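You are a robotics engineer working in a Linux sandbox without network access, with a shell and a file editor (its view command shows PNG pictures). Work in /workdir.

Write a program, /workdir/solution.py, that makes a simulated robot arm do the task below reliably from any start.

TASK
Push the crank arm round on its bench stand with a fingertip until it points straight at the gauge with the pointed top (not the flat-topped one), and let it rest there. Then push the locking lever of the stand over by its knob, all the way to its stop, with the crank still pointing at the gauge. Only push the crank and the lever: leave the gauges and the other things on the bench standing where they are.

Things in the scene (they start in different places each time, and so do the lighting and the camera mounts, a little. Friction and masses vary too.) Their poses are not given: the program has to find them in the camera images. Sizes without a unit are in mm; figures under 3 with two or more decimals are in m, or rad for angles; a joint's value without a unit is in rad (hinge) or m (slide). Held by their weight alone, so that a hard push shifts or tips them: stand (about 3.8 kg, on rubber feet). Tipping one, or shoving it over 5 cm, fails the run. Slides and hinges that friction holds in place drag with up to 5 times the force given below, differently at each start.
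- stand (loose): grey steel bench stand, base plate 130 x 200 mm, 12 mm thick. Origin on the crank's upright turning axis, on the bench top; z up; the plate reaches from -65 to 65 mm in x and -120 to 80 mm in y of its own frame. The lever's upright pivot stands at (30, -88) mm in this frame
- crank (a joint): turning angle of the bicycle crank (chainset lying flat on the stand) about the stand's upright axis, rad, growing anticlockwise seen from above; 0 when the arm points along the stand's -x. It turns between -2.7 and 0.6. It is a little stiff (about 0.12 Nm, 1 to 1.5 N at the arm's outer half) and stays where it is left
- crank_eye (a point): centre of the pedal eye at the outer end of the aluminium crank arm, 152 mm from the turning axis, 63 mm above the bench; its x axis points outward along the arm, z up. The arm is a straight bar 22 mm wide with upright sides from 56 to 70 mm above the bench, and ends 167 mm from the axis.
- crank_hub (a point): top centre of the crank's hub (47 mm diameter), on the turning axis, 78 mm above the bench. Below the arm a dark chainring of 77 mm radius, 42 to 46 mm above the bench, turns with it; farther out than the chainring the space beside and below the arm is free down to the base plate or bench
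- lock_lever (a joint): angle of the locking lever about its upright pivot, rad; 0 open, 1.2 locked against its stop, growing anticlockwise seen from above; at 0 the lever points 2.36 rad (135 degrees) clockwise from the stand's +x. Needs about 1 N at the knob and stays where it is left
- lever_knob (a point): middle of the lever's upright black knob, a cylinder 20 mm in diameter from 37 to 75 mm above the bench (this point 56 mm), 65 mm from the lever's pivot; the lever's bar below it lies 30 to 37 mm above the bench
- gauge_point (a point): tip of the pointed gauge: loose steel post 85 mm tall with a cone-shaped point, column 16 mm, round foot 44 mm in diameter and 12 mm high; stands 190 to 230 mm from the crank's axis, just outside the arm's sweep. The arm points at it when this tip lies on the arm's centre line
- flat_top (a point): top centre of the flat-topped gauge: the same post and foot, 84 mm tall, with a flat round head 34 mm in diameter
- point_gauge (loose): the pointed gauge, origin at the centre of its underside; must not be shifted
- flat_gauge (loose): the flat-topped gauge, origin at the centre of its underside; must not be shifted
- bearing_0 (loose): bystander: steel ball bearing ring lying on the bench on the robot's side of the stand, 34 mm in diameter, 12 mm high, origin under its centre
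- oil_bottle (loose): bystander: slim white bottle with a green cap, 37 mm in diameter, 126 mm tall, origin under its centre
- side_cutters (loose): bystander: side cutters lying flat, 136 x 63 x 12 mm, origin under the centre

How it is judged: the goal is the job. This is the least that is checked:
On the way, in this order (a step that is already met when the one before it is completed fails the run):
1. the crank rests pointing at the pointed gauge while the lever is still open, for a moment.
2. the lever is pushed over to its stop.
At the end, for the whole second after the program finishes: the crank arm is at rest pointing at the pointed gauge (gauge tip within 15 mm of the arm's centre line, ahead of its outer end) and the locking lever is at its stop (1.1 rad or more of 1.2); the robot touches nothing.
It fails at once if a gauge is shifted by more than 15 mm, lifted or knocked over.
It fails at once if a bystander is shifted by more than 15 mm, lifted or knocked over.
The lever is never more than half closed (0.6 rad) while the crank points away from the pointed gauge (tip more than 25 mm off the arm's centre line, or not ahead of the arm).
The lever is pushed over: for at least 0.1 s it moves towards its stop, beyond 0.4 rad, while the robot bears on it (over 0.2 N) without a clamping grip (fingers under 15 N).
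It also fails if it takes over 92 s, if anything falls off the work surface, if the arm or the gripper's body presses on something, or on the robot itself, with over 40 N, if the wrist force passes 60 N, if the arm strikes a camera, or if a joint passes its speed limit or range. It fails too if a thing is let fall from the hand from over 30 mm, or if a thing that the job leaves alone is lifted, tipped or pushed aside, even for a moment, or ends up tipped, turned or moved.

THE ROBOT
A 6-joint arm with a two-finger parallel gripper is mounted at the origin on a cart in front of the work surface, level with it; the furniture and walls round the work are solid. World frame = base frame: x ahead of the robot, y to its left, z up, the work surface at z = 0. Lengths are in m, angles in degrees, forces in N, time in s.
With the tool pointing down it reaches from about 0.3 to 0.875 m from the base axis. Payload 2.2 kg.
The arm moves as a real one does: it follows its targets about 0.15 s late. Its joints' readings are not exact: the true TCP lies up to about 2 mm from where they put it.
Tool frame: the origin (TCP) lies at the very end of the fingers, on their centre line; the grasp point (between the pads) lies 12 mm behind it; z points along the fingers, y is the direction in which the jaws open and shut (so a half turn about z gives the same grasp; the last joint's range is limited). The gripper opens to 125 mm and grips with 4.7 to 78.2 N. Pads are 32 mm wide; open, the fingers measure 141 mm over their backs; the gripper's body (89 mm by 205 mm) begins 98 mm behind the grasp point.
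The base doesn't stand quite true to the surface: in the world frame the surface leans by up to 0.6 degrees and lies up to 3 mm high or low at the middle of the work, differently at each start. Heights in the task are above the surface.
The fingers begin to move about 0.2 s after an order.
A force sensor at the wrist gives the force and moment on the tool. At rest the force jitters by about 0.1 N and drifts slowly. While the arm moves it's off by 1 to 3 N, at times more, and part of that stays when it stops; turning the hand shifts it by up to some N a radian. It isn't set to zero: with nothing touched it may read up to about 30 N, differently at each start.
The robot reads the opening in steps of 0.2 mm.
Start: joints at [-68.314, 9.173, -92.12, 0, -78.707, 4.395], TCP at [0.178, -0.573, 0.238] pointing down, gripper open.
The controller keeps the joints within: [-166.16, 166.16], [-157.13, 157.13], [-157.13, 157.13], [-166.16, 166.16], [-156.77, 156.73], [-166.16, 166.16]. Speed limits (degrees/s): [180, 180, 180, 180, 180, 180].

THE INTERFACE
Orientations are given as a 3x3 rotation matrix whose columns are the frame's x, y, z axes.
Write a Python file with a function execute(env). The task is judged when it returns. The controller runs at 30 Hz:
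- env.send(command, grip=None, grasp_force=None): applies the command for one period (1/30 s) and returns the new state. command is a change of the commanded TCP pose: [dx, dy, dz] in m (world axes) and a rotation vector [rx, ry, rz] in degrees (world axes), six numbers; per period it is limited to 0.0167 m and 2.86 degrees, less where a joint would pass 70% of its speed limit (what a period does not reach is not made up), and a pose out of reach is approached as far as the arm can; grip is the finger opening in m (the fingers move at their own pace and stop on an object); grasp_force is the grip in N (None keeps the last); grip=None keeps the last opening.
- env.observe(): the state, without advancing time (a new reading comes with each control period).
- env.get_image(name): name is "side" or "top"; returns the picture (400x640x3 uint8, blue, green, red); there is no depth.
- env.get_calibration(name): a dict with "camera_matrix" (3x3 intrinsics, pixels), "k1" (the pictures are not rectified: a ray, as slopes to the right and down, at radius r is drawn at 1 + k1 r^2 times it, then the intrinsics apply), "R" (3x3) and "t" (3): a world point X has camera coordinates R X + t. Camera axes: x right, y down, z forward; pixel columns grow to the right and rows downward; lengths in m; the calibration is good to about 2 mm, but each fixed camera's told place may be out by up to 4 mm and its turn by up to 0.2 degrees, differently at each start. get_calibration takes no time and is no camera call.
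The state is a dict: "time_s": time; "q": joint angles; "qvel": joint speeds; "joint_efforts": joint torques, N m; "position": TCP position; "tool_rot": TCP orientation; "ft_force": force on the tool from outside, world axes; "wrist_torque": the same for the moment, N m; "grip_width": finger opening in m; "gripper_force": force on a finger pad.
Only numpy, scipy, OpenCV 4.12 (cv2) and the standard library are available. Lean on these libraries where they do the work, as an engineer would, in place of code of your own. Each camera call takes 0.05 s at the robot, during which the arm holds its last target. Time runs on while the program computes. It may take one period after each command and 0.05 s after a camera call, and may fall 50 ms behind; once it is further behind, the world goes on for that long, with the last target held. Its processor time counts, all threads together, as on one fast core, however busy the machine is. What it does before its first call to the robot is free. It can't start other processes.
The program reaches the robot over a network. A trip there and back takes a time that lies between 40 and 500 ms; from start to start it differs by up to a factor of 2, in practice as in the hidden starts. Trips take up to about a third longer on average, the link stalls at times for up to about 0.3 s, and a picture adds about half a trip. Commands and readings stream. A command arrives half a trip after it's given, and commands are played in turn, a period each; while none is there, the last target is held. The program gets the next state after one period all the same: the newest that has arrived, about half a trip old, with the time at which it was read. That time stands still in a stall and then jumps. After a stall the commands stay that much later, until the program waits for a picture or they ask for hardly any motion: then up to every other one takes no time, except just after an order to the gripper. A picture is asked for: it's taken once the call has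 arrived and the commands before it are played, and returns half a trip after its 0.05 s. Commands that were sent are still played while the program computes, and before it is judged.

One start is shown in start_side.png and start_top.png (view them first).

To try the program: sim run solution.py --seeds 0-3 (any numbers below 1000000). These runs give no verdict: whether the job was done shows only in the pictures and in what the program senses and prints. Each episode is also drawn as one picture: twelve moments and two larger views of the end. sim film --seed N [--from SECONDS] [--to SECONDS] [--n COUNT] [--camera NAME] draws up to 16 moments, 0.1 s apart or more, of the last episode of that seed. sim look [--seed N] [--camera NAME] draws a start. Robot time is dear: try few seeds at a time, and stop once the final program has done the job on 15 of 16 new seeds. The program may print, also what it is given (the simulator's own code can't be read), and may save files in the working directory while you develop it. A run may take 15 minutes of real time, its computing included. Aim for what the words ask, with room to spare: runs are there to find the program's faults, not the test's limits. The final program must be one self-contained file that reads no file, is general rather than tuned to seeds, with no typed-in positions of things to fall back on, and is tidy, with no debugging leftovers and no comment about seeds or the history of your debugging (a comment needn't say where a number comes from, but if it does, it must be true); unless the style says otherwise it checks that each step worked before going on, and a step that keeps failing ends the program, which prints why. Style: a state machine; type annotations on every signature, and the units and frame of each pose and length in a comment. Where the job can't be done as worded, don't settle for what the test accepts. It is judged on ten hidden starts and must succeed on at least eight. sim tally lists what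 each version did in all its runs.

View /workdir/start_side.png

View /workdir/start_top.png

```bash
cd /workdir; ls -la; sim --help; sim run --help; sim look --help; sim film --help; nproc; python3 -V
```

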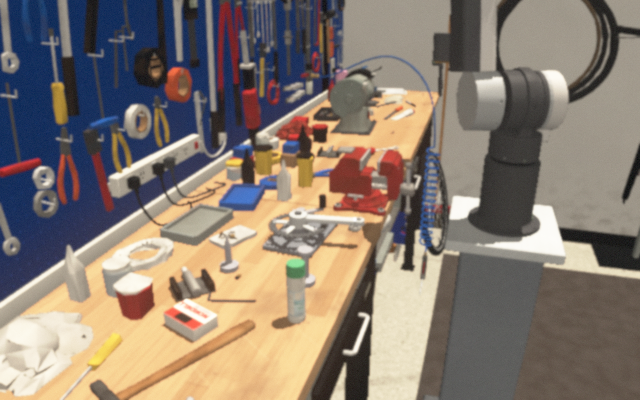

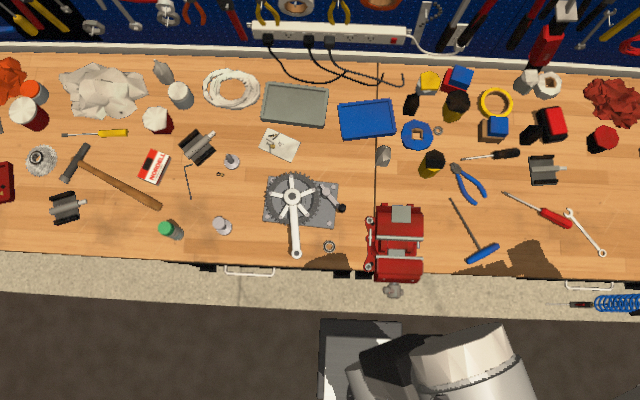

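```text
total 832
drwxr-xr-x  3 agent agent   4096 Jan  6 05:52 .
drwxr-xr-x 23 root  root    4096 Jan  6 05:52 ..
drwxr-xr-x  2 agent agent   4096 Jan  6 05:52 pics
-rw-r--r--  1 agent agent 408000 Jan  1  1970 start_side.png
-rw-r--r--  1 agent agent 428351 Jan  1  1970 start_top.png
usage: sim [-h] {run,look,film,tally} ...

positional arguments:
  {run,look,film,tally}

options:
  -h, --help            show this help message and exit
usage: sim run [-h] [--seeds SEEDS] [--film] program

positional arguments:
  program

options:
  -h, --help     show this help message and exit
  --seeds SEEDS
  --film
usage: sim look [-h] [--seed SEED] [--camera CAMERA]

options:
  -h, --help       show this help message and exit
  --seed SEED
  --camera CAMERA
usage: sim film [-h] [--seed SEED] [--from START] [--to STOP] [--n N]
                [--camera CAMERA]

options:
  -h, --help       show this help message and exit
  --seed SEED
  --from START
  --to STOP
  --n N
  --camera CAMERA
4
Python 3.13.15
```

```bash
cd /workdir; mkdir -p data; cat > grab.py <<'E'
import numpy as np, pickle, time, os
def execute(env):
    s=env.observe()
    d={'s':s}
    for n in('top','side'):
        d[n]=[env.get_image(n) for _ in range(3)]; d['c'+n]=env.get_calibration(n)
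    print(s, d['ctop'], d['cside'], env.observe()['time_s'])
    k=len(os.listdir('/workdir/data'))
    pickle.dump(d,open('/workdir/data/g%d.pkl'%time.time_ns(),'wb'))
E
time sim run grab.py --seeds 0-0; ls data pics; sim look --seed 1
```

```text
seed 0: ran (3.06 s)
  peaks (forces smoothed over 0.04 s; joint_speed as a share of its limit): {'wrist_N': 0.8, 'joint_speed': 0.0}
  printed:
    {'time_s': 0.0, 'q': array([-68.30854514,   9.52495604, -92.6892991 ,   0.13617333,
           -78.71267238,   4.39191055]), 'qvel': array([ 0.02729249,  0.35432204, -0.71235225,  0.08734626, -0.24227744,
            0.0127996 ]), 'joint_efforts': array([-1.05637921e-01, -3.94871287e+01,  2.99805389e+01, -1.82461076e+00,
           -9.88860542e-02,  7.55607152e-03]), 'position': array([ 0.17715851, -0.56721247,  0.22942623]), 'tool_rot': array([[ 0.29687401, -0.95490904, -0.00381336],
           [-0.95477739, -0.29689654,  0.01589259],
           [-0.01630815, -0.00107718, -0.99986643]]), 'ft_force': array([  3.7797292 ,   7.31012802, -12.24736577]), 'wrist_torque': array([ 0.23886146, -0.01252667,  0.06719825]), 'gripper_force': 0.0, 'grip_width': 0.12509499999999998} {'camera_matrix': array([[494.79962092,   0.        , 319.62351604],
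           [  0.        , 494.79962092, 195.32634229],
           [  0.        ,   0.        ,   1.        ]]), 'k1': -0.07881770281986653, 'R': array([[ 0.00400798, -0.99998738, -0.00302842],
           [-0.98290091, -0.00338194, -0.18410424],
           [ 0.18409167,  0.00371452, -0.98290206]]), 't': array([0.19975447, 0.51539268, 1.30024222])} {'camera_matrix': array([[502.72520323,   0.        , 310.57244608],
           [  0.        , 502.72520323, 202.85086095],
           [  0.        ,   0.        ,   1.        ]]), 'k1': -0.1306789096597375, 'R': array([[-0.9461833 , -0.32323025, -0.01610462],
           [-0.11265995,  0.37561958, -0.9199009 ],
           [ 0.30338901, -0.86858053, -0.39182008]]), 't': array([0.52085296, 0.06619468, 1.36838601])} 1.675
1 run
data:
g1799214750628034206.pkl

pics:
picture: /workdir/pics/look_1.png

real	0m11.928s
user	0m0.025s
sys	0m0.012s
```

```bash
cd /workdir; time sim run grab.py --seeds 1-11 | grep seed; ls data pics; cat > v.py <<'E'
import pickle,glob,cv2,numpy as np
fs=sorted(glob.glob('data/g*.pkl'))
T=[];S=[]
for f in fs:
    d=pickle.load(open(f,'rb'))
    for n in('top','side'):
        c=d['c'+n]; print(n,(-c['R'].T@c['t']).round(3),c['camera_matrix'][0,0].round(1),round(c['k1'],3),np.std(d[n][0].astype(float)-d[n][1]).round(2),end=' | ')
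    print()
    T.append(cv2.resize(d['top'][0][110:310,160:440],None,fx=2,fy=2,interpolation=cv2.INTER_CUBIC))
    S.append(cv2.resize(d['side'][0][140:340,160:440],None,fx=2,fy=2,interpolation=cv2.INTER_CUBIC))
for n,L in(('T',T),('S',S)):
    cv2.imwrite(f'pics/{n}.png',np.vstack([np.hstack(L[i:i+3]) for i in range(0,12,3)]))
E
python3 v.py
```

View /workdir/pics/T.png

View /workdir/pics/S.png

```text
seed 1: ran (3.03 s)
seed 2: ran (3.08 s)
seed 3: ran (2.87 s)
seed 4: ran (2.78 s)
seed 5: ran (3.21 s)
seed 6: ran (2.83 s)
seed 7: ran (2.86 s)
seed 8: ran (2.96 s)
seed 9: ran (2.76 s)
seed 10: ran (3.42 s)
seed 11: ran (3.45 s)
data:
g1799214750628034206.pkl
g1799214778645657274.pkl
g1799214779992147492.pkl
g1799214780577137287.pkl
g1799214780842627129.pkl
g1799214791597131315.pkl
g1799214791827875613.pkl
g1799214794110337647.pkl
g1799214794813462237.pkl
g1799214801366083918.pkl
g1799214801998146198.pkl
g1799214803023764915.pkl

pics:
look_1.png
top [0.266 0.197 1.374] 494.8 -0.079 2.72 | side [0.085 1.332 0.605] 502.7 -0.131 2.78 | 
top [0.28  0.194 1.37 ] 494.8 -0.079 2.74 | side [0.108 1.341 0.622] 502.7 -0.131 2.68 | 
top [0.25  0.177 1.393] 494.8 -0.079 2.74 | side [0.106 1.33  0.621] 502.7 -0.131 2.7 | 
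top [0.278 0.194 1.37 ] 494.8 -0.079 2.86 | side [0.095 1.344 0.623] 502.7 -0.131 2.74 | 
top [0.255 0.182 1.385] 494.8 -0.079 2.71 | side [0.079 1.329 0.607] 502.7 -0.131 2.89 | 
top [0.263 0.17  1.398] 494.8 -0.079 2.78 | side [0.093 1.327 0.626] 502.7 -0.131 2.94 | 
top [0.244 0.18  1.394] 494.8 -0.079 2.93 | side [0.115 1.325 0.613] 502.7 -0.131 2.92 | 
top [0.264 0.192 1.364] 494.8 -0.079 2.93 | side [0.085 1.31  0.598] 502.7 -0.131 2.7 | 
top [0.248 0.2   1.385] 494.8 -0.079 2.87 | side [0.116 1.345 0.612] 502.7 -0.131 2.48 | 
top [0.266 0.184 1.401] 494.8 -0.079 2.56 | side [0.104 1.352 0.603] 502.7 -0.131 2.44 | 
top [0.25  0.191 1.392] 494.8 -0.079 2.89 | side [0.108 1.317 0.602] 502.7 -0.131 2.46 | 
top [0.241 0.195 1.361] 494.8 -0.079 2.86 | side [0.087 1.335 0.591] 502.7 -0.131 2.53 | 

real	0m34.375s
user	0m0.030s
sys	0m0.005s
```

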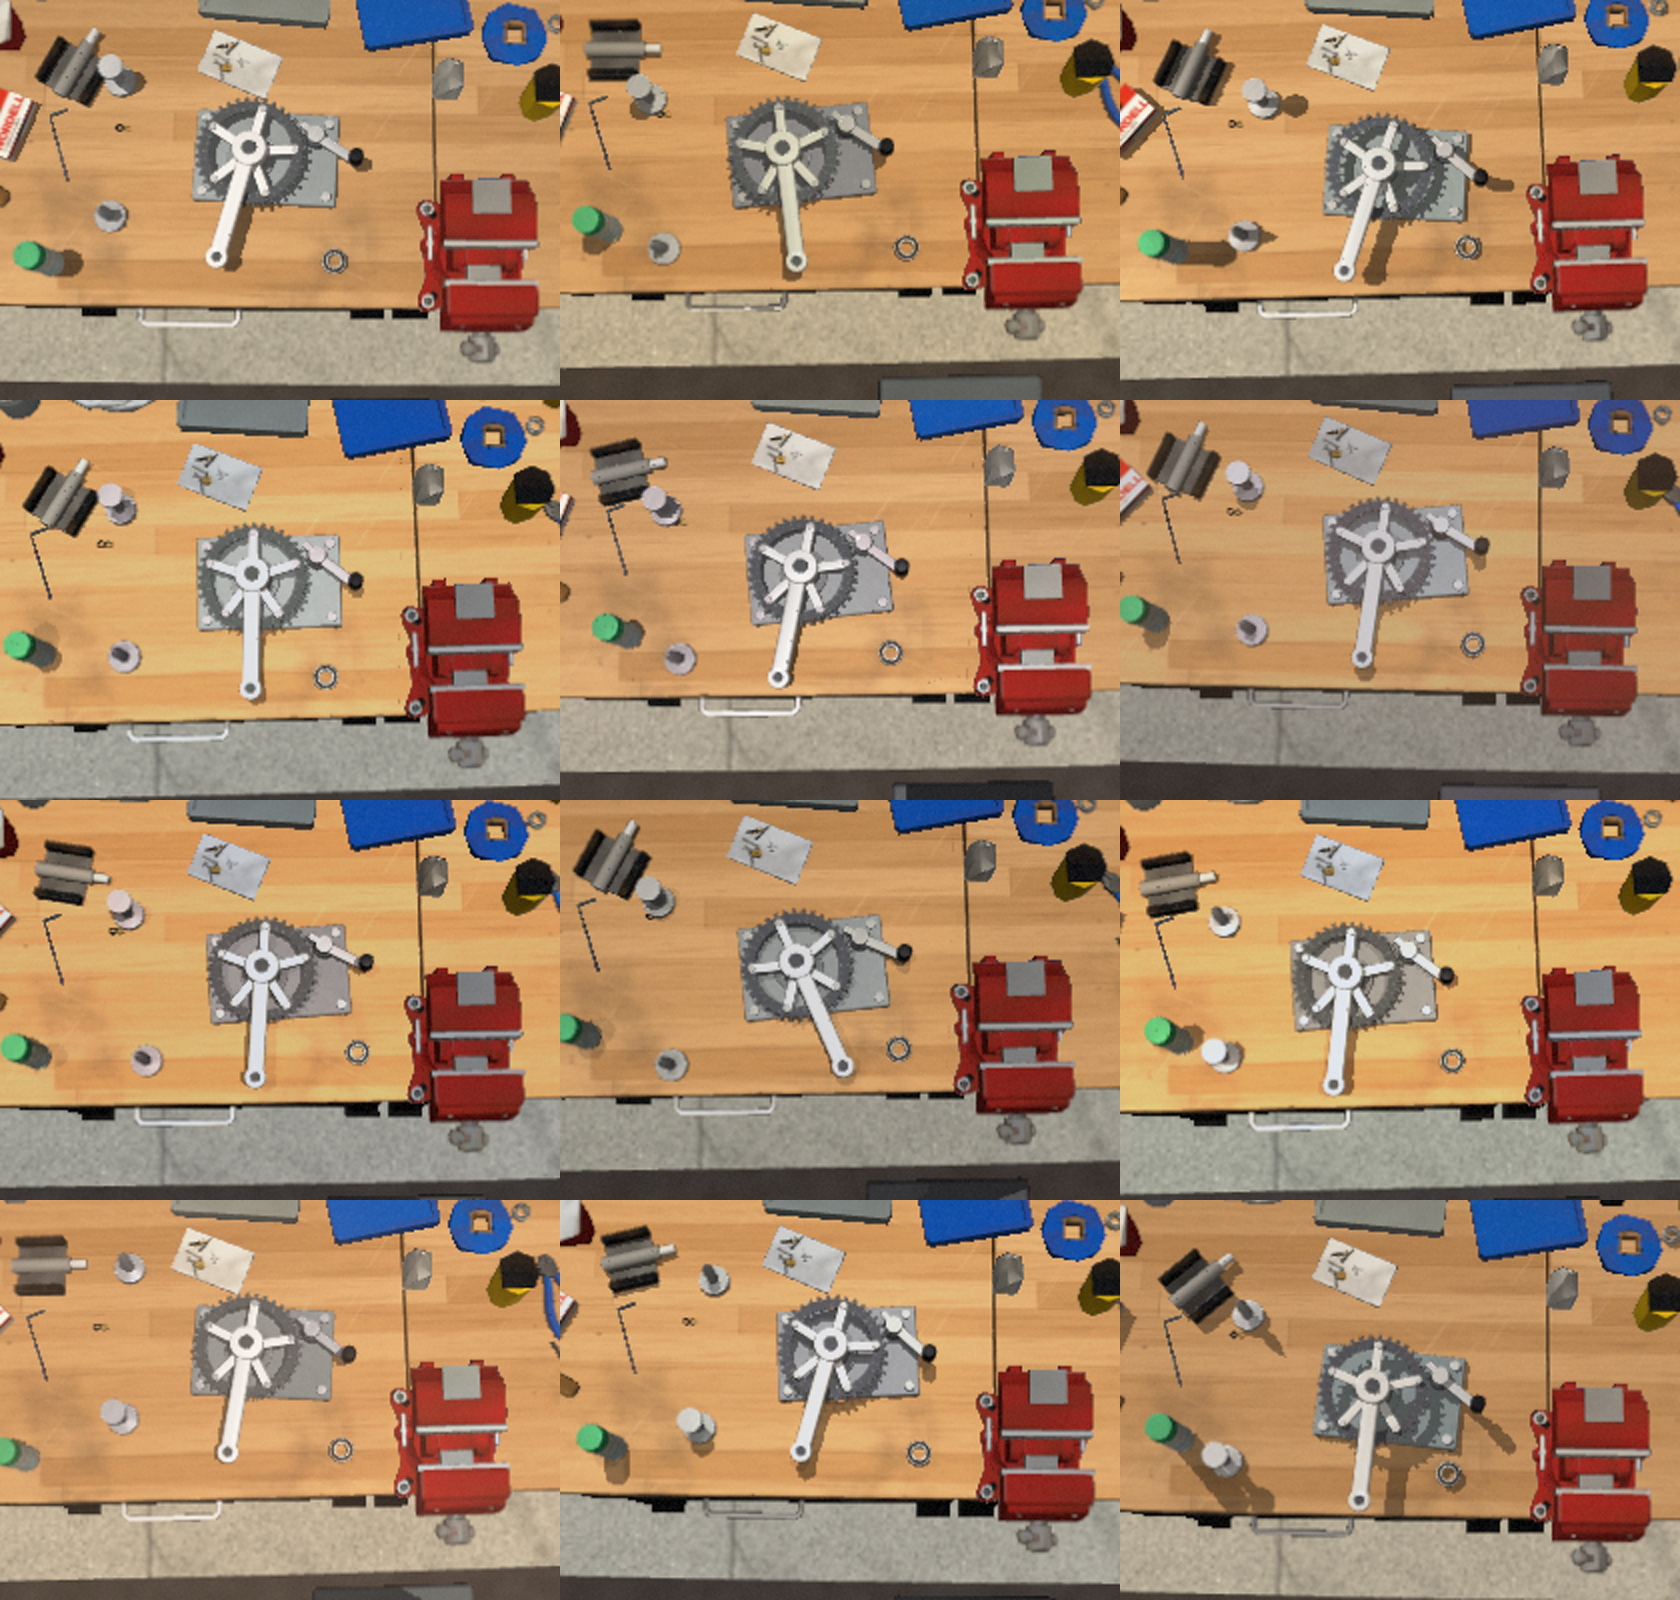

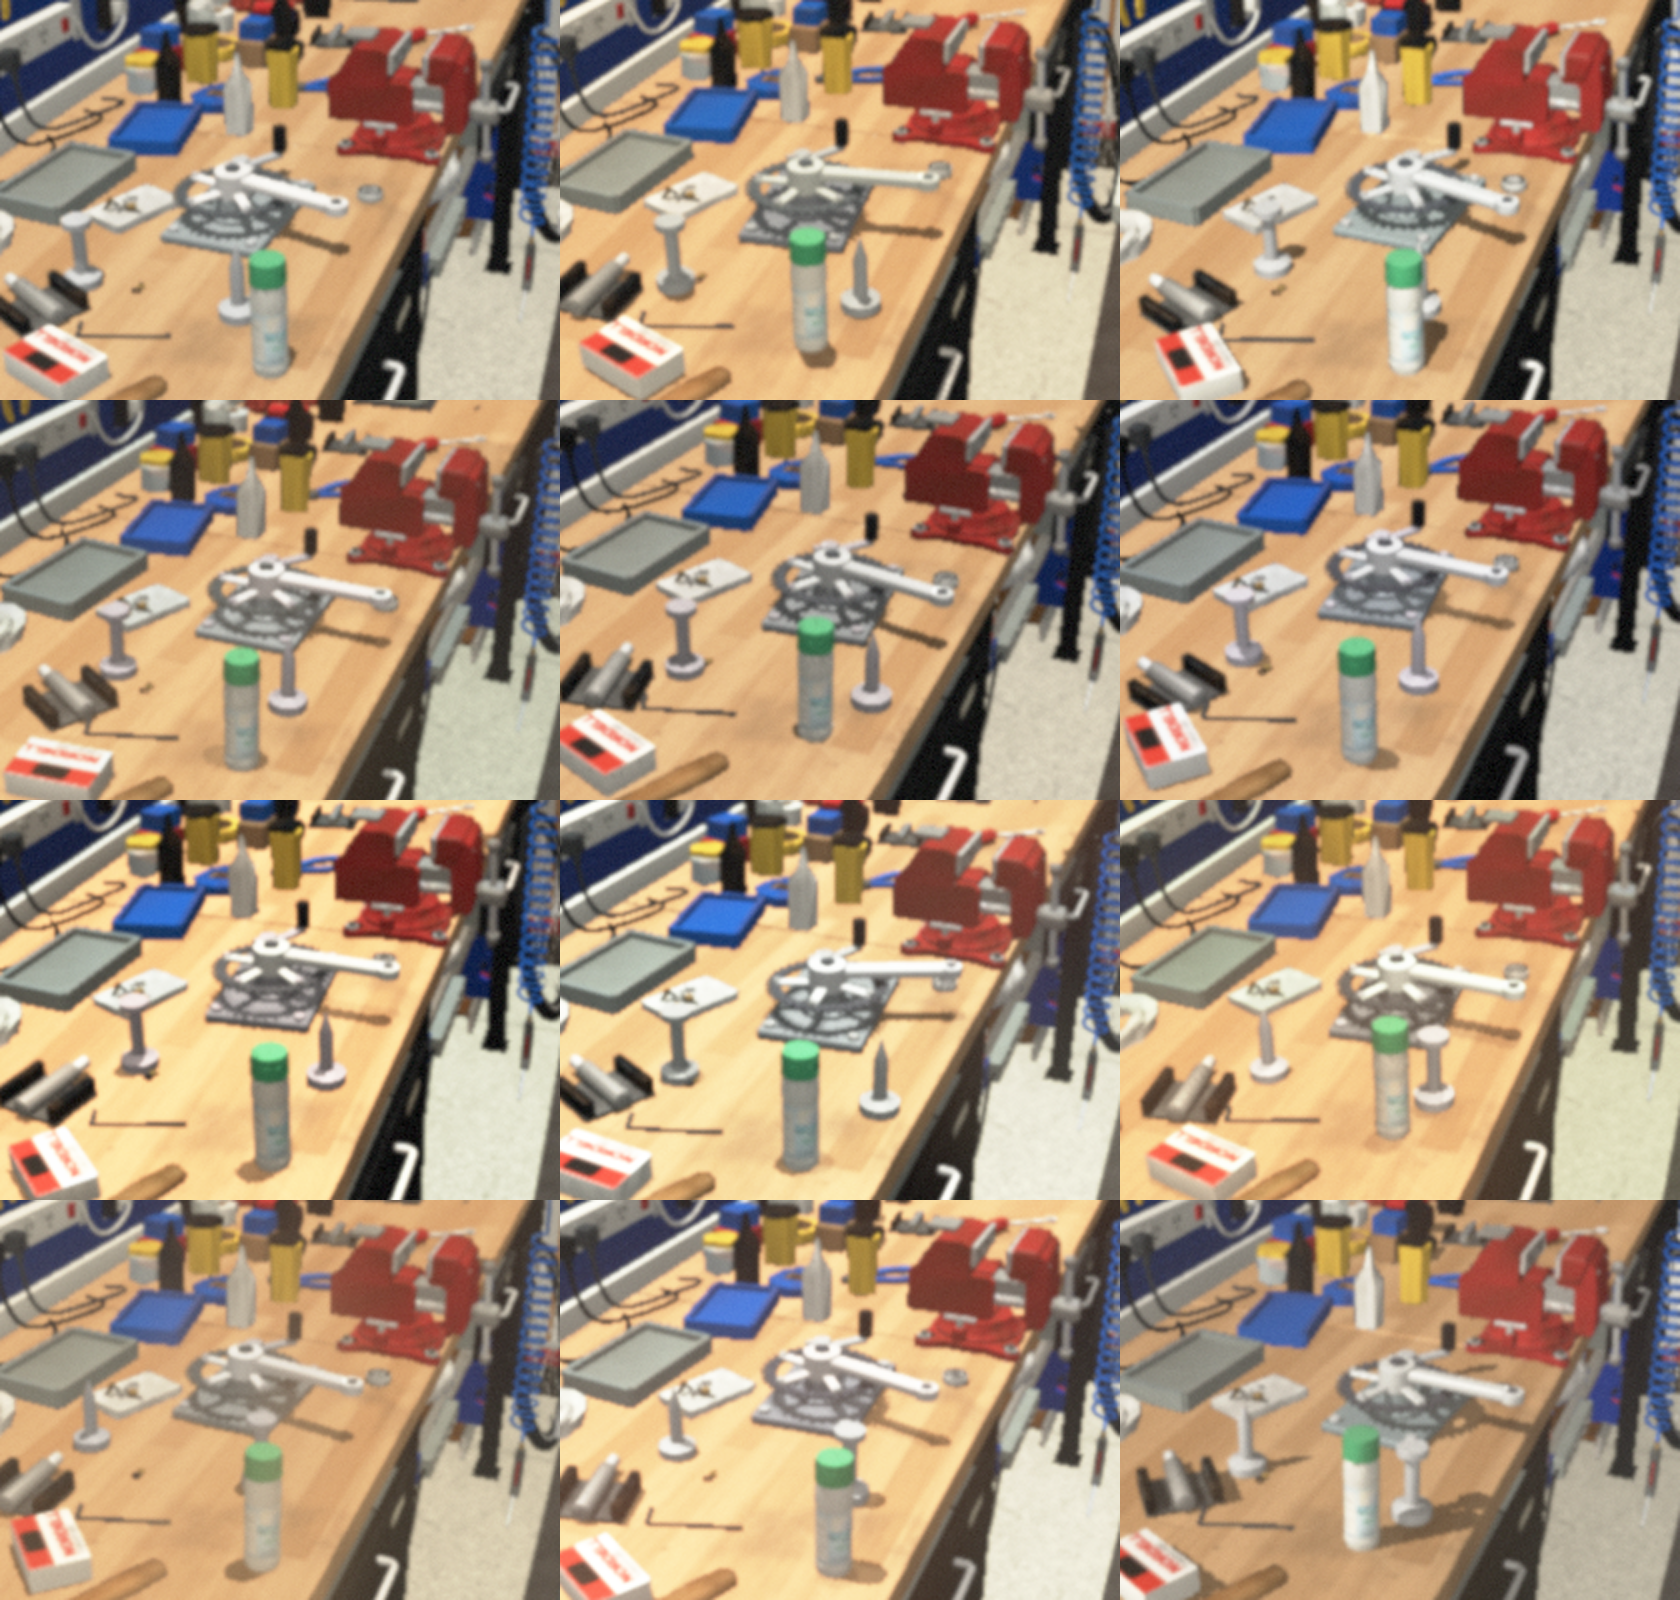

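```bash
cd /workdir; cat > v2.py <<'E'
import pickle,glob,cv2,numpy as np
fs=sorted(glob.glob('data/g*.pkl'))
def proj(c,X):
    p=X@c['R'].T+c['t']; u=p[...,:2]/p[...,2:]; u=u*(1+c['k1']*(u**2).sum(-1,keepdims=True)); K=c['camera_matrix']
    return u*[K[0,0],K[1,1]]+K[:2,2]
L=[]
for i in (0,2,8,11):
    d=pickle.load(open(fs[i],'rb'))
    im=np.mean(d['top'],0).astype(np.uint8)
    x,y=np.meshgrid(np.arange(.80,.30,-.000625),np.arange(.60,.0,-.000625),indexing='ij')
    uv=proj(d['ctop'],np.stack([x,y,0*x+.07],-1)).astype(np.float32)
    r=cv2.remap(im,uv,None,cv2.INTER_CUBIC)
    for k in range(0,960,160): cv2.line(r,(k,0),(k,10),(255,0,0))
    for k in range(0,800,160): cv2.line(r,(0,k),(10,k),(255,0,0))
    L.append(r)
cv2.imwrite('pics/R.png',np.vstack([np.hstack(L[:2]),np.hstack(L[2:])]))
E
python3 v2.py
```

View /workdir/pics/R.png

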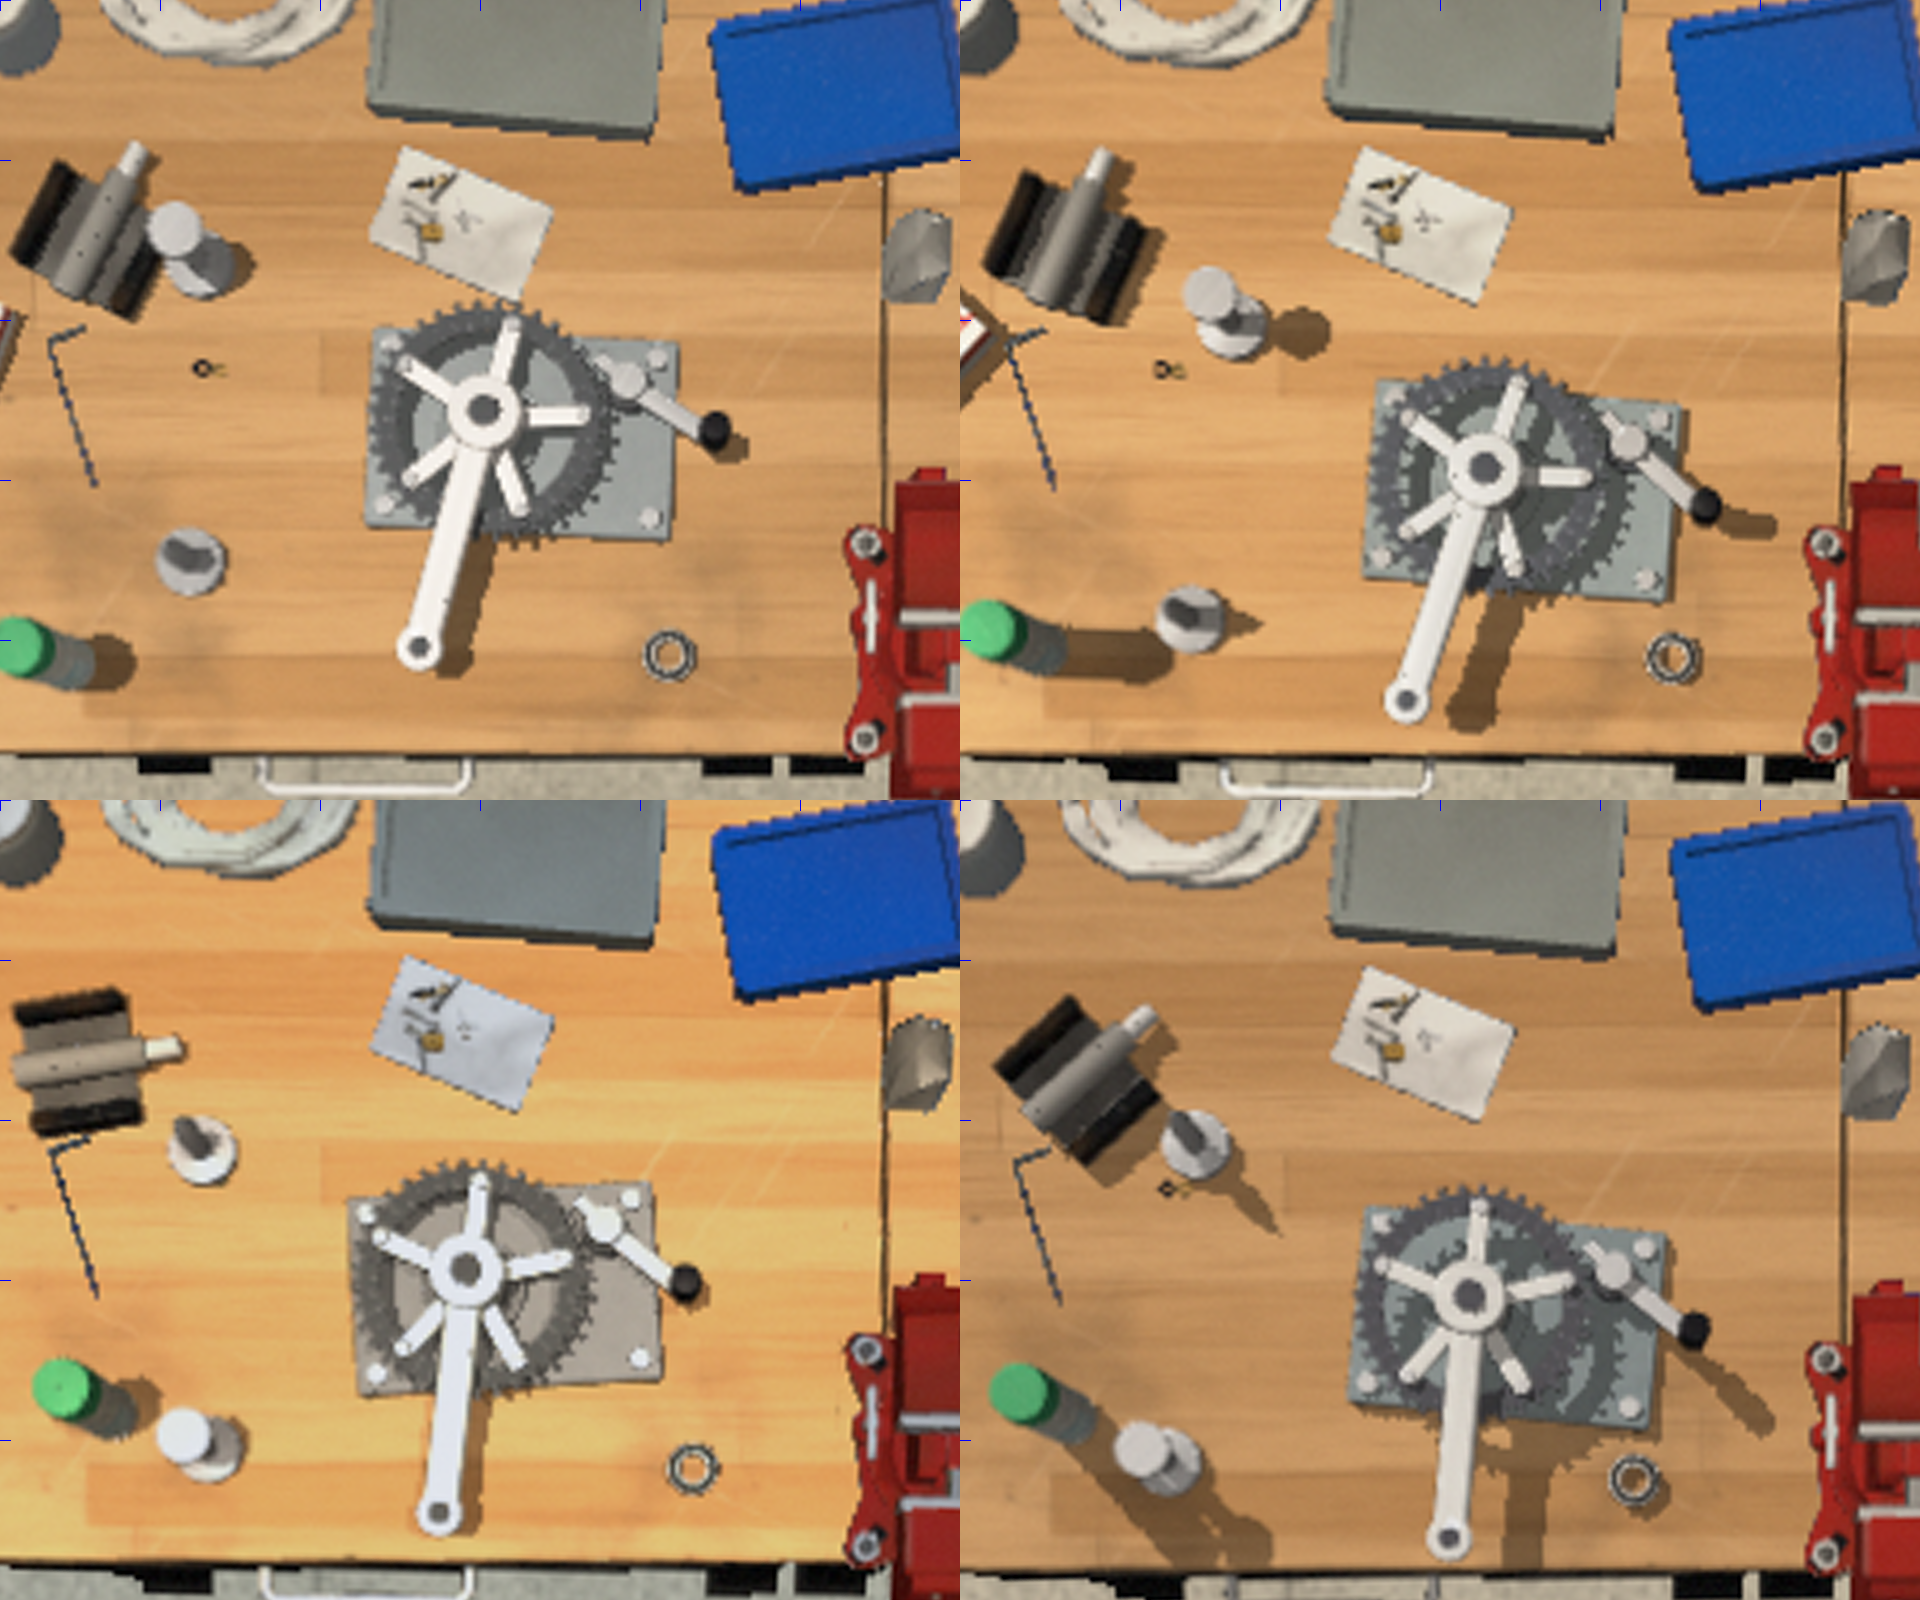

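```bash
cd /workdir; cat > vision.py <<'E'
"""Turn the crank on its bench stand to the pointed gauge, then push the locking lever home.

Lengths are in m and angles in rad unless a name or comment says otherwise. "World" is the
robot's base frame (x ahead, y left, z up, bench at z = 0); headings are anticlockwise from
world +x, seen from above.

The parts are found by fitting outline models to pictures from the top camera. All pushing
is done with the flat back of the shut fingers, pointing straight down.
"""
from __future__ import annotations

from dataclasses import dataclass
from enum import Enum, auto
from typing import Any, Callable

import cv2
import numpy as np
from scipy.ndimage import map_coordinates
from scipy.optimize import minimize
from scipy.spatial.transform import Rotation

Array = np.ndarray

# The parts: m, heights above the bench, planar positions in the stand's frame.
ARM_HALF_WIDTH = 0.011
ARM_TOP = 0.070
EYE_REACH = 0.152
HUB_RADIUS = 0.0235
HUB_TOP = 0.078
PLATE_TOP = 0.012
PIVOT = np.array([0.030, -0.088])
LEVER_LENGTH = 0.065
LEVER_TOP = 0.037
KNOB_RADIUS = 0.010
KNOB_TOP = 0.075
FOOT_RADIUS = 0.022
FOOT_TOP = 0.012
HEAD_RADIUS = 0.017
HEAD_TOP = 0.084
GAUGE_RANGE = (0.180, 0.240)  # distance from the crank's axis, with 10 mm to spare
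# Joints of the stand: rad.
CRANK_RANGE = (-2.7, 0.6)
LEVER_ZERO = -2.356  # heading of the open lever in the stand's frame
LEVER_STOP = 1.2

# Vision.
SEARCH_AREA = ((0.30, 0.90), (-0.70, 0.70))  # world x and y limits of the arm's reach, m
GRID = 0.0025  # search step, about a pixel, m
EDGE_GAP = 0.0025  # distance of a probe from the edge it tests, m


class StepFailed(Exception):
    """A step did not have the effect it should have had."""


def unit(heading: float | Array) -> Array:
    """Planar unit vector(s) with the given heading(s), rad."""
    return np.stack([np.cos(heading), np.sin(heading)], axis=-1)


def heading_of(vector: Array) -> float:
    """Heading of a planar vector, rad."""
    return float(np.arctan2(vector[1], vector[0]))


def wrap(angle: float | Array) -> float | Array:
    """The same angle within [-pi, pi), rad."""
    return (angle + np.pi) % (2 * np.pi) - np.pi


def turned(vector: Array, angle: float) -> Array:
    """A planar vector turned anticlockwise by angle, rad."""
    return vector[0] * unit(angle) + vector[1] * unit(angle + np.pi / 2)


# ---------------------------------------------------------------------------- vision
# An outline is an array (2, n, 3) of probe pairs in a part's own frame, m: row 0 lies just
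# inside an edge and row 1 just outside it. Reversing the rows describes a dark part.


def arc_edge(x: float, radius: float, z: float, first_deg: float = 0.0,
             last_deg: float = 345.0) -> Array:
    """Outline of a level arc centred on (x, 0, z); part frame, m."""
    normal = unit(np.radians(np.arange(first_deg, last_deg + 1, 15.0)))
    rows = [[x, 0.0] + (radius + gap) * normal for gap in (-EDGE_GAP, EDGE_GAP)]
    return np.insert(np.array(rows), 2, z, axis=2)


def line_edge(start: tuple[float, float], end: tuple[float, float], z: float) -> Array:
    """Outline of a level straight edge with the part on its left; part frame, m."""
    along = np.subtract(end, start)
    points = np.linspace(start, end, int(np.linalg.norm(along) / 0.003) + 1)
    normal = unit(heading_of(along) - np.pi / 2)
    rows = [points + gap * normal for gap in (-EDGE_GAP, EDGE_GAP)]
    return np.insert(np.array(rows), 2, z, axis=2)


def bar_edges(first: float, last: float, half_width: float, z: float) -> Array:
    """Outline of both sides of a bar lying along x; part frame, m."""
    return np.hstack([line_edge((first, -half_width), (last, -half_width), z),
                      line_edge((last, half_width), (first, half_width), z)])


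# Crank frame: origin on the turning axis, x along the arm.
HUB_OUTLINE = np.hstack([arc_edge(0.0, HUB_RADIUS, HUB_TOP, 45, 315),
                         arc_edge(0.0, 0.011, HUB_TOP)[::-1]])
CRANK_OUTLINE = np.hstack([HUB_OUTLINE,
                           bar_edges(0.035, 0.135, ARM_HALF_WIDTH, ARM_TOP),
                           arc_edge(EYE_REACH, 0.015, ARM_TOP, -120, 120),
                           arc_edge(EYE_REACH, 0.007, ARM_TOP)[::-1]])
# Stand frame: the stretches of the plate's rim that the chainring leaves in view.
PLATE_OUTLINE = np.hstack([line_edge((-0.065, -0.120), (0.065, -0.120), PLATE_TOP),
                           line_edge((0.065, -0.120), (0.065, -0.060), PLATE_TOP),
                           line_edge((-0.065, -0.050), (-0.065, -0.120), PLATE_TOP),
                           line_edge((0.065, 0.080), (0.045, 0.080), PLATE_TOP),
                           line_edge((-0.030, 0.080), (-0.065, 0.080), PLATE_TOP),
                           line_edge((-0.065, 0.080), (-0.065, 0.055), PLATE_TOP)])
# Lever frame: origin on the pivot, x towards the knob.
LEVER_OUTLINE = np.hstack([arc_edge(LEVER_LENGTH, KNOB_RADIUS, KNOB_TOP)[::-1],
                           bar_edges(0.018, 0.048, 0.006, LEVER_TOP)])
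# Gauge frame: origin under the foot, x pointing away from the camera.
NEAR_FOOT = arc_edge(0.0, FOOT_RADIUS, 0.0, 105, 255)
POINTED_OUTLINE = np.hstack([NEAR_FOOT, arc_edge(0.0, FOOT_RADIUS, FOOT_TOP, 30, 90),
                             arc_edge(0.0, FOOT_RADIUS, FOOT_TOP, -90, -30)])
FLAT_OUTLINE = np.hstack([NEAR_FOOT, arc_edge(0.0, HEAD_RADIUS, HEAD_TOP, -90, 90)])
HEAD_OUTLINE = arc_edge(0.0, HEAD_RADIUS, HEAD_TOP, -120, 120)


class Picture:
    """A top-camera picture, reduced to two maps that shadows hardly disturb."""

    def __init__(self, image: Array, calibration: dict[str, Any]) -> None:
        self.calibration = calibration
        self.nadir = (-calibration["R"].T @ calibration["t"])[:2]  # under the camera, world, m
        blue, _, red = cv2.split(cv2.GaussianBlur(image.astype(np.float32), (0, 0), 0.5) + 8.0)
        self.light = np.log(blue)  # metal is brighter than wood above all in blue
        tint = (red - blue) / (red + blue)
        wood = np.percentile(self.sample(tint, np.insert(search_grid(0.02), 2, 0.0, axis=1)), 70)
        self.grey = np.clip(1.0 - tint / wood, 0.0, 1.0)  # 0 on wood, 1 on steel

    def sample(self, channel: Array, points: Array) -> Array:
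        """Values of a map at points (..., 3); world, m."""
        cal = self.calibration
        ray = points.reshape(-1, 3) @ cal["R"].T + cal["t"]
        slope = ray[:, :2] / ray[:, 2:]
        slope *= 1.0 + cal["k1"] * (slope[:, :1] ** 2 + slope[:, 1:] ** 2)
        pixel = slope @ cal["camera_matrix"][:2, :2].T + cal["camera_matrix"][:2, 2]
        values = map_coordinates(channel, pixel.T[::-1], order=1, mode="nearest")
        return values.reshape(points.shape[:-1])

    def match(self, channel: Array, outline: Array, origin: Array, heading: float | Array) -> Array:
        """Mean edge contrast, -1 to 1, of an outline at each pose (origin world m, heading rad)."""
        origin = np.asarray(origin)[..., None, None, :]
        heading = np.asarray(heading)[..., None, None]
        cos, sin = np.cos(heading), np.sin(heading)
        x, y, z = np.moveaxis(outline, -1, 0)
        points = np.stack(np.broadcast_arrays(origin[..., 0] + cos * x - sin * y,
                                              origin[..., 1] + sin * x + cos * y, z), axis=-1)
        values = self.sample(channel, points)
        return np.tanh(1.5 * (values[..., 0, :] - values[..., 1, :])).mean(axis=-1)


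@dataclass
class Stand:
    """The stand and its joints as the top camera sees them."""

    hub: Array  # crank axis; world x, y, m
    yaw: float  # heading of the stand's x axis; world, rad
    arm: float  # heading of the crank arm; world, rad
    lever: float  # lever joint, rad from open

    @property
    def pivot(self) -> Array:
        """Lever pivot; world x, y, m."""
        return self.hub + turned(PIVOT, self.yaw)

    def crank_angle(self, heading: float) -> float:
        """Crank joint angle at which the arm has this world heading, rad."""
        middle = float(np.mean(CRANK_RANGE))
        return float(wrap(heading - self.yaw - np.pi - middle) + middle)

    def turn_to(self, point: Array) -> float:
        """Turn of the crank, rad, that aims it at a point (world x, y, m)."""
        return self.crank_angle(heading_of(point - self.hub)) - self.crank_angle(self.arm)

    def aim_error(self, point: Array) -> float:
        """Arc by which the arm misses a point (world x, y, m), m."""
        return abs(self.turn_to(point)) * float(np.linalg.norm(point - self.hub))


def search_grid(step: float) -> Array:
    """Points (n, 2) covering the search area; world, m."""
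    axes = [np.arange(low, high, step) for low, high in SEARCH_AREA]
    return np.stack(np.meshgrid(*axes), axis=-1).reshape(-1, 2)


def refine(score: Callable[[Array], float], start: Array, steps: Array) -> tuple[Array, float]:
    """The parameters near start that maximise a score, and that score."""
    size = len(start)
    result = minimize(lambda u: -score(start + u * steps), np.zeros(size), method="Nelder-Mead",
                      options={"initial_simplex": np.vstack([np.zeros(size), np.eye(size)]),
                               "xatol": 0.03, "fatol": 1e-3})
    return start + result.x * steps, -float(result.fun)


def peaks(points: Array, scores: Array, count: int, spacing: float) -> list[Array]:
    """The best-scoring points (world x, y, m) that lie at least spacing (m) apart."""
    found = []
    for _ in range(count):
        found.append(points[np.argmax(scores)])
        scores = np.where(np.linalg.norm(points - found[-1], axis=1) < spacing, -np.inf, scores)
    return found


def find_crank(picture: Picture, last_hub: Array | None) -> tuple[Array, float]:
    """Crank axis (world x, y, m) and arm heading (world, rad)."""
    if last_hub is None:
        grid = search_grid(1.5 * GRID)
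        hubs = peaks(grid, picture.match(picture.light, HUB_OUTLINE[:, ::3], grid, 0.0), 12, 0.02)
    else:
        hubs = [last_hub]
    headings = np.radians(np.arange(0.0, 360.0, 1.5))
    scores = picture.match(picture.light, CRANK_OUTLINE, np.array(hubs)[:, None], headings)
    which, turn = np.unravel_index(np.argmax(scores), scores.shape)
    pose, score = refine(lambda p: picture.match(picture.light, CRANK_OUTLINE, p[:2], p[2]),
                         np.append(hubs[which], headings[turn]), np.array([GRID, GRID, 0.02]))
    DBG['crank']=(score, np.sort(scores.max(1))[::-1][:2])
    if score < 0.3:
        raise StepFailed(f"the crank is not in the picture (match {score:.2f})")
    return pose[:2], float(pose[2])


def find_stand(picture: Picture, last: Stand | None) -> Stand:
    """Fit the crank, then the base plate and the lever round it."""
    hub, arm = find_crank(picture, None if last is None else last.hub)

    def lever_match(yaw: float, lever: float | Array) -> Array:
        return picture.match(picture.light, LEVER_OUTLINE, hub + turned(PIVOT, yaw),
                             yaw + LEVER_ZERO + lever)

    yaws = np.radians(np.arange(0.0, 360.0, 1.0))
    yaw = yaws[np.argmax(picture.match(picture.grey, PLATE_OUTLINE, hub, yaws))]
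    levers = np.arange(-0.2, LEVER_STOP + 0.2, 0.02)
    lever = levers[np.argmax(lever_match(yaw, levers))]
    (yaw, lever), score = refine(
        lambda p: (picture.match(picture.grey, PLATE_OUTLINE, hub, p[0]) + lever_match(*p)) / 2,
        np.array([yaw, lever]), np.array([0.02, 0.04]))
    DBG['stand']=(score,float(lever_match(yaw,lever)))
    if score < 0.25:
        raise StepFailed(f"the plate and lever are not in the picture (match {score:.2f})")
    return Stand(hub, float(wrap(yaw)), arm, float(lever))


def find_pointed_gauge(picture: Picture, stand: Stand) -> Array:
    """Find both gauges and return the pointed one's axis; world x, y, m."""

    def match(channel: Array, outline: Array, at: Array) -> Array:
        away = at - picture.nadir
        return picture.match(channel, outline, at, np.arctan2(away[..., 1], away[..., 0]))

    def pointed(at: Array) -> Array:
        return (match(picture.grey, POINTED_OUTLINE, at) + match(picture.light, POINTED_OUTLINE, at)) / 2

    def flat(at: Array) -> Array:
        return (match(picture.grey, FLAT_OUTLINE, at) + match(picture.light, FLAT_OUTLINE, at)) / 2

    headings = stand.yaw + np.pi + np.arange(*CRANK_RANGE, GRID / GAUGE_RANGE[1])
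    ring = stand.hub + (np.arange(*GAUGE_RANGE, GRID)[:, None, None] * unit(headings)).reshape(-1, 2)
    steps = np.full(2, GRID)
    P = [refine(pointed, at, steps) for at in peaks(ring, pointed(ring), 4, 0.04)]
    F = [refine(flat, at, steps) for at in peaks(ring, flat(ring), 4, 0.04)]
    DBG['P']=[(p,s,float(match(picture.light,HEAD_OUTLINE,p))) for p,s in P];DBG['F']=[(p,s,float(match(picture.light,HEAD_OUTLINE,p))) for p,s in F]
    return P[0][0]
DBG={}
E
cat > tv.py <<'E'
import pickle,glob,cv2,numpy as np,time,sys
from vision import *
np.set_printoptions(precision=3,suppress=True)
for i,f in enumerate(sorted(glob.glob('data/g*.pkl'))):
    d=pickle.load(open(f,'rb')); t=time.process_time()
    p=Picture(d['top'][0],d['ctop']); s=find_stand(p,None); t1=time.process_time(); g=find_pointed_gauge(p,s)
    print(i,s.hub,'yaw %.3f crank %.3f lever %.3f'%(s.yaw,s.crank_angle(s.arm),s.lever),DBG['crank'],np.array(DBG['stand']),'t %.2f %.2f'%(t1-t,time.process_time()-t1))
    for k in 'PF': print('   ',k,' | '.join('%s %.2f h%.2f'%x for x in DBG[k]))
E
python3 tv.py
```

```text
0 [0.542 0.297] yaw -0.055 crank -0.219 lever 0.245 (0.7174949645996094, array([0.692, 0.284], dtype=float32)) [0.665 0.575] t 1.22 0.51
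    P [0.459 0.496] 0.65 h0.05 | [0.655 0.489] 0.52 h0.71 | [0.308 0.313] 0.16 h0.27 | [0.307 0.258] 0.13 h0.22
    F [0.654 0.489] 0.60 h0.74 | [0.459 0.497] 0.31 h0.04 | [0.31  0.297] 0.16 h0.26 | [0.311 0.352] 0.16 h0.25
1 [0.513 0.311] yaw 0.082 crank 0.028 lever 0.071 (0.6576001048088074, array([0.62 , 0.291], dtype=float32)) [0.696 0.688] t 1.02 0.51
    P [0.387 0.483] 0.65 h0.05 | [0.6   0.505] 0.52 h0.60 | [0.304 0.342] 0.16 h0.21 | [0.304 0.385] 0.15 h0.18
    F [0.6   0.505] 0.58 h0.62 | [0.387 0.484] 0.32 h0.04 | [0.306 0.343] 0.17 h0.28 | [0.305 0.289] 0.16 h0.35
2 [0.506 0.272] yaw -0.094 crank -0.237 lever 0.124 (0.6363561749458313, array([0.63, 0.35], dtype=float32)) [0.663 0.601] t 0.93 0.50
    P [0.421 0.47 ] 0.66 h0.15 | [0.616 0.443] 0.55 h0.45 | [0.703 0.345] 0.34 h0.20 | [0.308 0.345] 0.18 h0.29
    F [0.614 0.442] 0.62 h0.52 | [0.421 0.471] 0.33 h0.14 | [0.685 0.338] 0.33 h0.49 | [0.309 0.331] 0.19 h0.32
3 [0.515 0.271] yaw -0.015 crank -0.017 lever 0.090 (0.6701816916465759, array([0.637, 0.288], dtype=float32)) [0.684 0.621] t 0.91 0.51
    P [0.417 0.454] 0.63 h0.10 | [0.629 0.461] 0.50 h0.59 | [0.676 0.362] 0.27 h-0.01 | [0.303 0.332] 0.19 h0.23
    F [0.628 0.46 ] 0.59 h0.67 | [0.418 0.455] 0.33 h0.10 | [0.304 0.332] 0.19 h0.27 | [0.676 0.361] 0.18 h0.00
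4 [0.499 0.298] yaw 0.088 crank -0.288 lever 0.024 (0.6755729913711548, array([0.653, 0.274], dtype=float32)) [0.616 0.504] t 1.05 0.46
    P [0.382 0.474] 0.65 h0.04 | [0.597 0.5  ] 0.47 h0.53 | [0.306 0.435] 0.16 h0.20 | [0.305 0.306] 0.17 h0.24
    F [0.596 0.499] 0.56 h0.64 | [0.382 0.475] 0.32 h0.04 | [0.306 0.164] 0.18 h0.33 | [0.306 0.326] 0.16 h0.29
5 [0.521 0.266] yaw 0.092 crank -0.205 lever 0.166 (0.6208115816116333, array([0.572, 0.232], dtype=float32)) [0.655 0.562] t 0.96 0.54
    P [0.411 0.447] 0.63 h0.07 | [0.621 0.464] 0.52 h0.57 | [0.683 0.363] 0.22 h-0.04 | [0.306 0.348] 0.16 h0.19
    F [0.62  0.464] 0.64 h0.60 | [0.411 0.447] 0.33 h0.07 | [0.307 0.162] 0.20 h0.35 | [0.307 0.335] 0.17 h0.26
6 [0.511 0.265] yaw 0.057 crank -0.126 lever 0.188 (0.6955136656761169, array([0.682, 0.392], dtype=float32)) [0.671 0.67 ] t 1.04 0.50
    P [0.391 0.434] 0.63 h0.08 | [0.605 0.463] 0.52 h0.45 | [0.68  0.362] 0.25 h-0.05 | [0.303 0.348] 0.20 h0.35
    F [0.605 0.462] 0.59 h0.52 | [0.392 0.434] 0.35 h0.09 | [0.303 0.171] 0.24 h0.49 | [0.304 0.373] 0.19 h0.34
7 [0.503 0.277] yaw 0.097 crank 0.309 lever 0.219 (0.6913033127784729, array([0.662, 0.253], dtype=float32)) [0.696 0.635] t 1.23 0.72
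    P [0.373 0.455] 0.65 h0.05 | [0.605 0.477] 0.52 h0.68 | [0.308 0.311] 0.18 h0.23 | [0.308 0.362] 0.15 h0.21
    F [0.604 0.477] 0.63 h0.69 | [0.374 0.455] 0.33 h0.05 | [0.309 0.171] 0.18 h0.32 | [0.309 0.339] 0.17 h0.25
8 [0.506 0.308] yaw 0.042 crank -0.157 lever 0.039 (0.7381463050842285, array([0.728, 0.32 ], dtype=float32)) [0.642 0.635] t 1.19 0.73
    P [0.598 0.488] 0.65 h0.12 | [0.402 0.485] 0.58 h0.66 | [0.303 0.371] 0.19 h0.30 | [0.303 0.415] 0.20 h0.21
    F [0.402 0.484] 0.72 h0.69 | [0.599 0.489] 0.39 h0.14 | [0.304 0.398] 0.20 h0.33 | [0.303 0.34 ] 0.19 h0.35
9 [0.539 0.267] yaw -0.082 crank -0.105 lever 0.151 (0.6586464047431946, array([0.643, 0.273], dtype=float32)) [0.615 0.551] t 1.01 0.48
    P [0.668 0.441] 0.62 h-0.01 | [0.448 0.451] 0.55 h0.49 | [0.699 0.344] 0.33 h0.09 | [0.305 0.314] 0.17 h0.22
    F [0.447 0.45 ] 0.65 h0.53 | [0.669 0.441] 0.31 h-0.01 | [0.307 0.308] 0.15 h0.30 | [0.727 0.348] 0.15 h0.01
10 [0.539 0.272] yaw 0.041 crank -0.291 lever -0.015 (0.6928468346595764, array([0.665, 0.36 ], dtype=float32)) [0.706 0.681] t 1.10 0.50
    P [0.648 0.449] 0.61 h0.01 | [0.432 0.461] 0.55 h0.56 | [0.31  0.339] 0.19 h0.34 | [0.308 0.276] 0.18 h0.35
    F [0.431 0.46 ] 0.66 h0.57 | [0.649 0.45 ] 0.32 h0.02 | [0.31  0.338] 0.19 h0.34 | [0.309 0.272] 0.18 h0.33
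11 [0.49  0.281] yaw -0.102 crank 0.012 lever 0.170 (0.6617430448532104, array([0.613, 0.344], dtype=float32)) [0.709 0.678] t 0.94 0.49
    P [0.602 0.466] 0.67 h0.07 | [0.394 0.485] 0.63 h0.71 | [0.674 0.361] 0.25 h-0.05 | [0.298 0.337] 0.17 h0.28
    F [0.394 0.485] 0.73 h0.71 | [0.603 0.466] 0.31 h0.06 | [0.664 0.339] 0.31 h0.21 | [0.3   0.281] 0.17 h0.37
```

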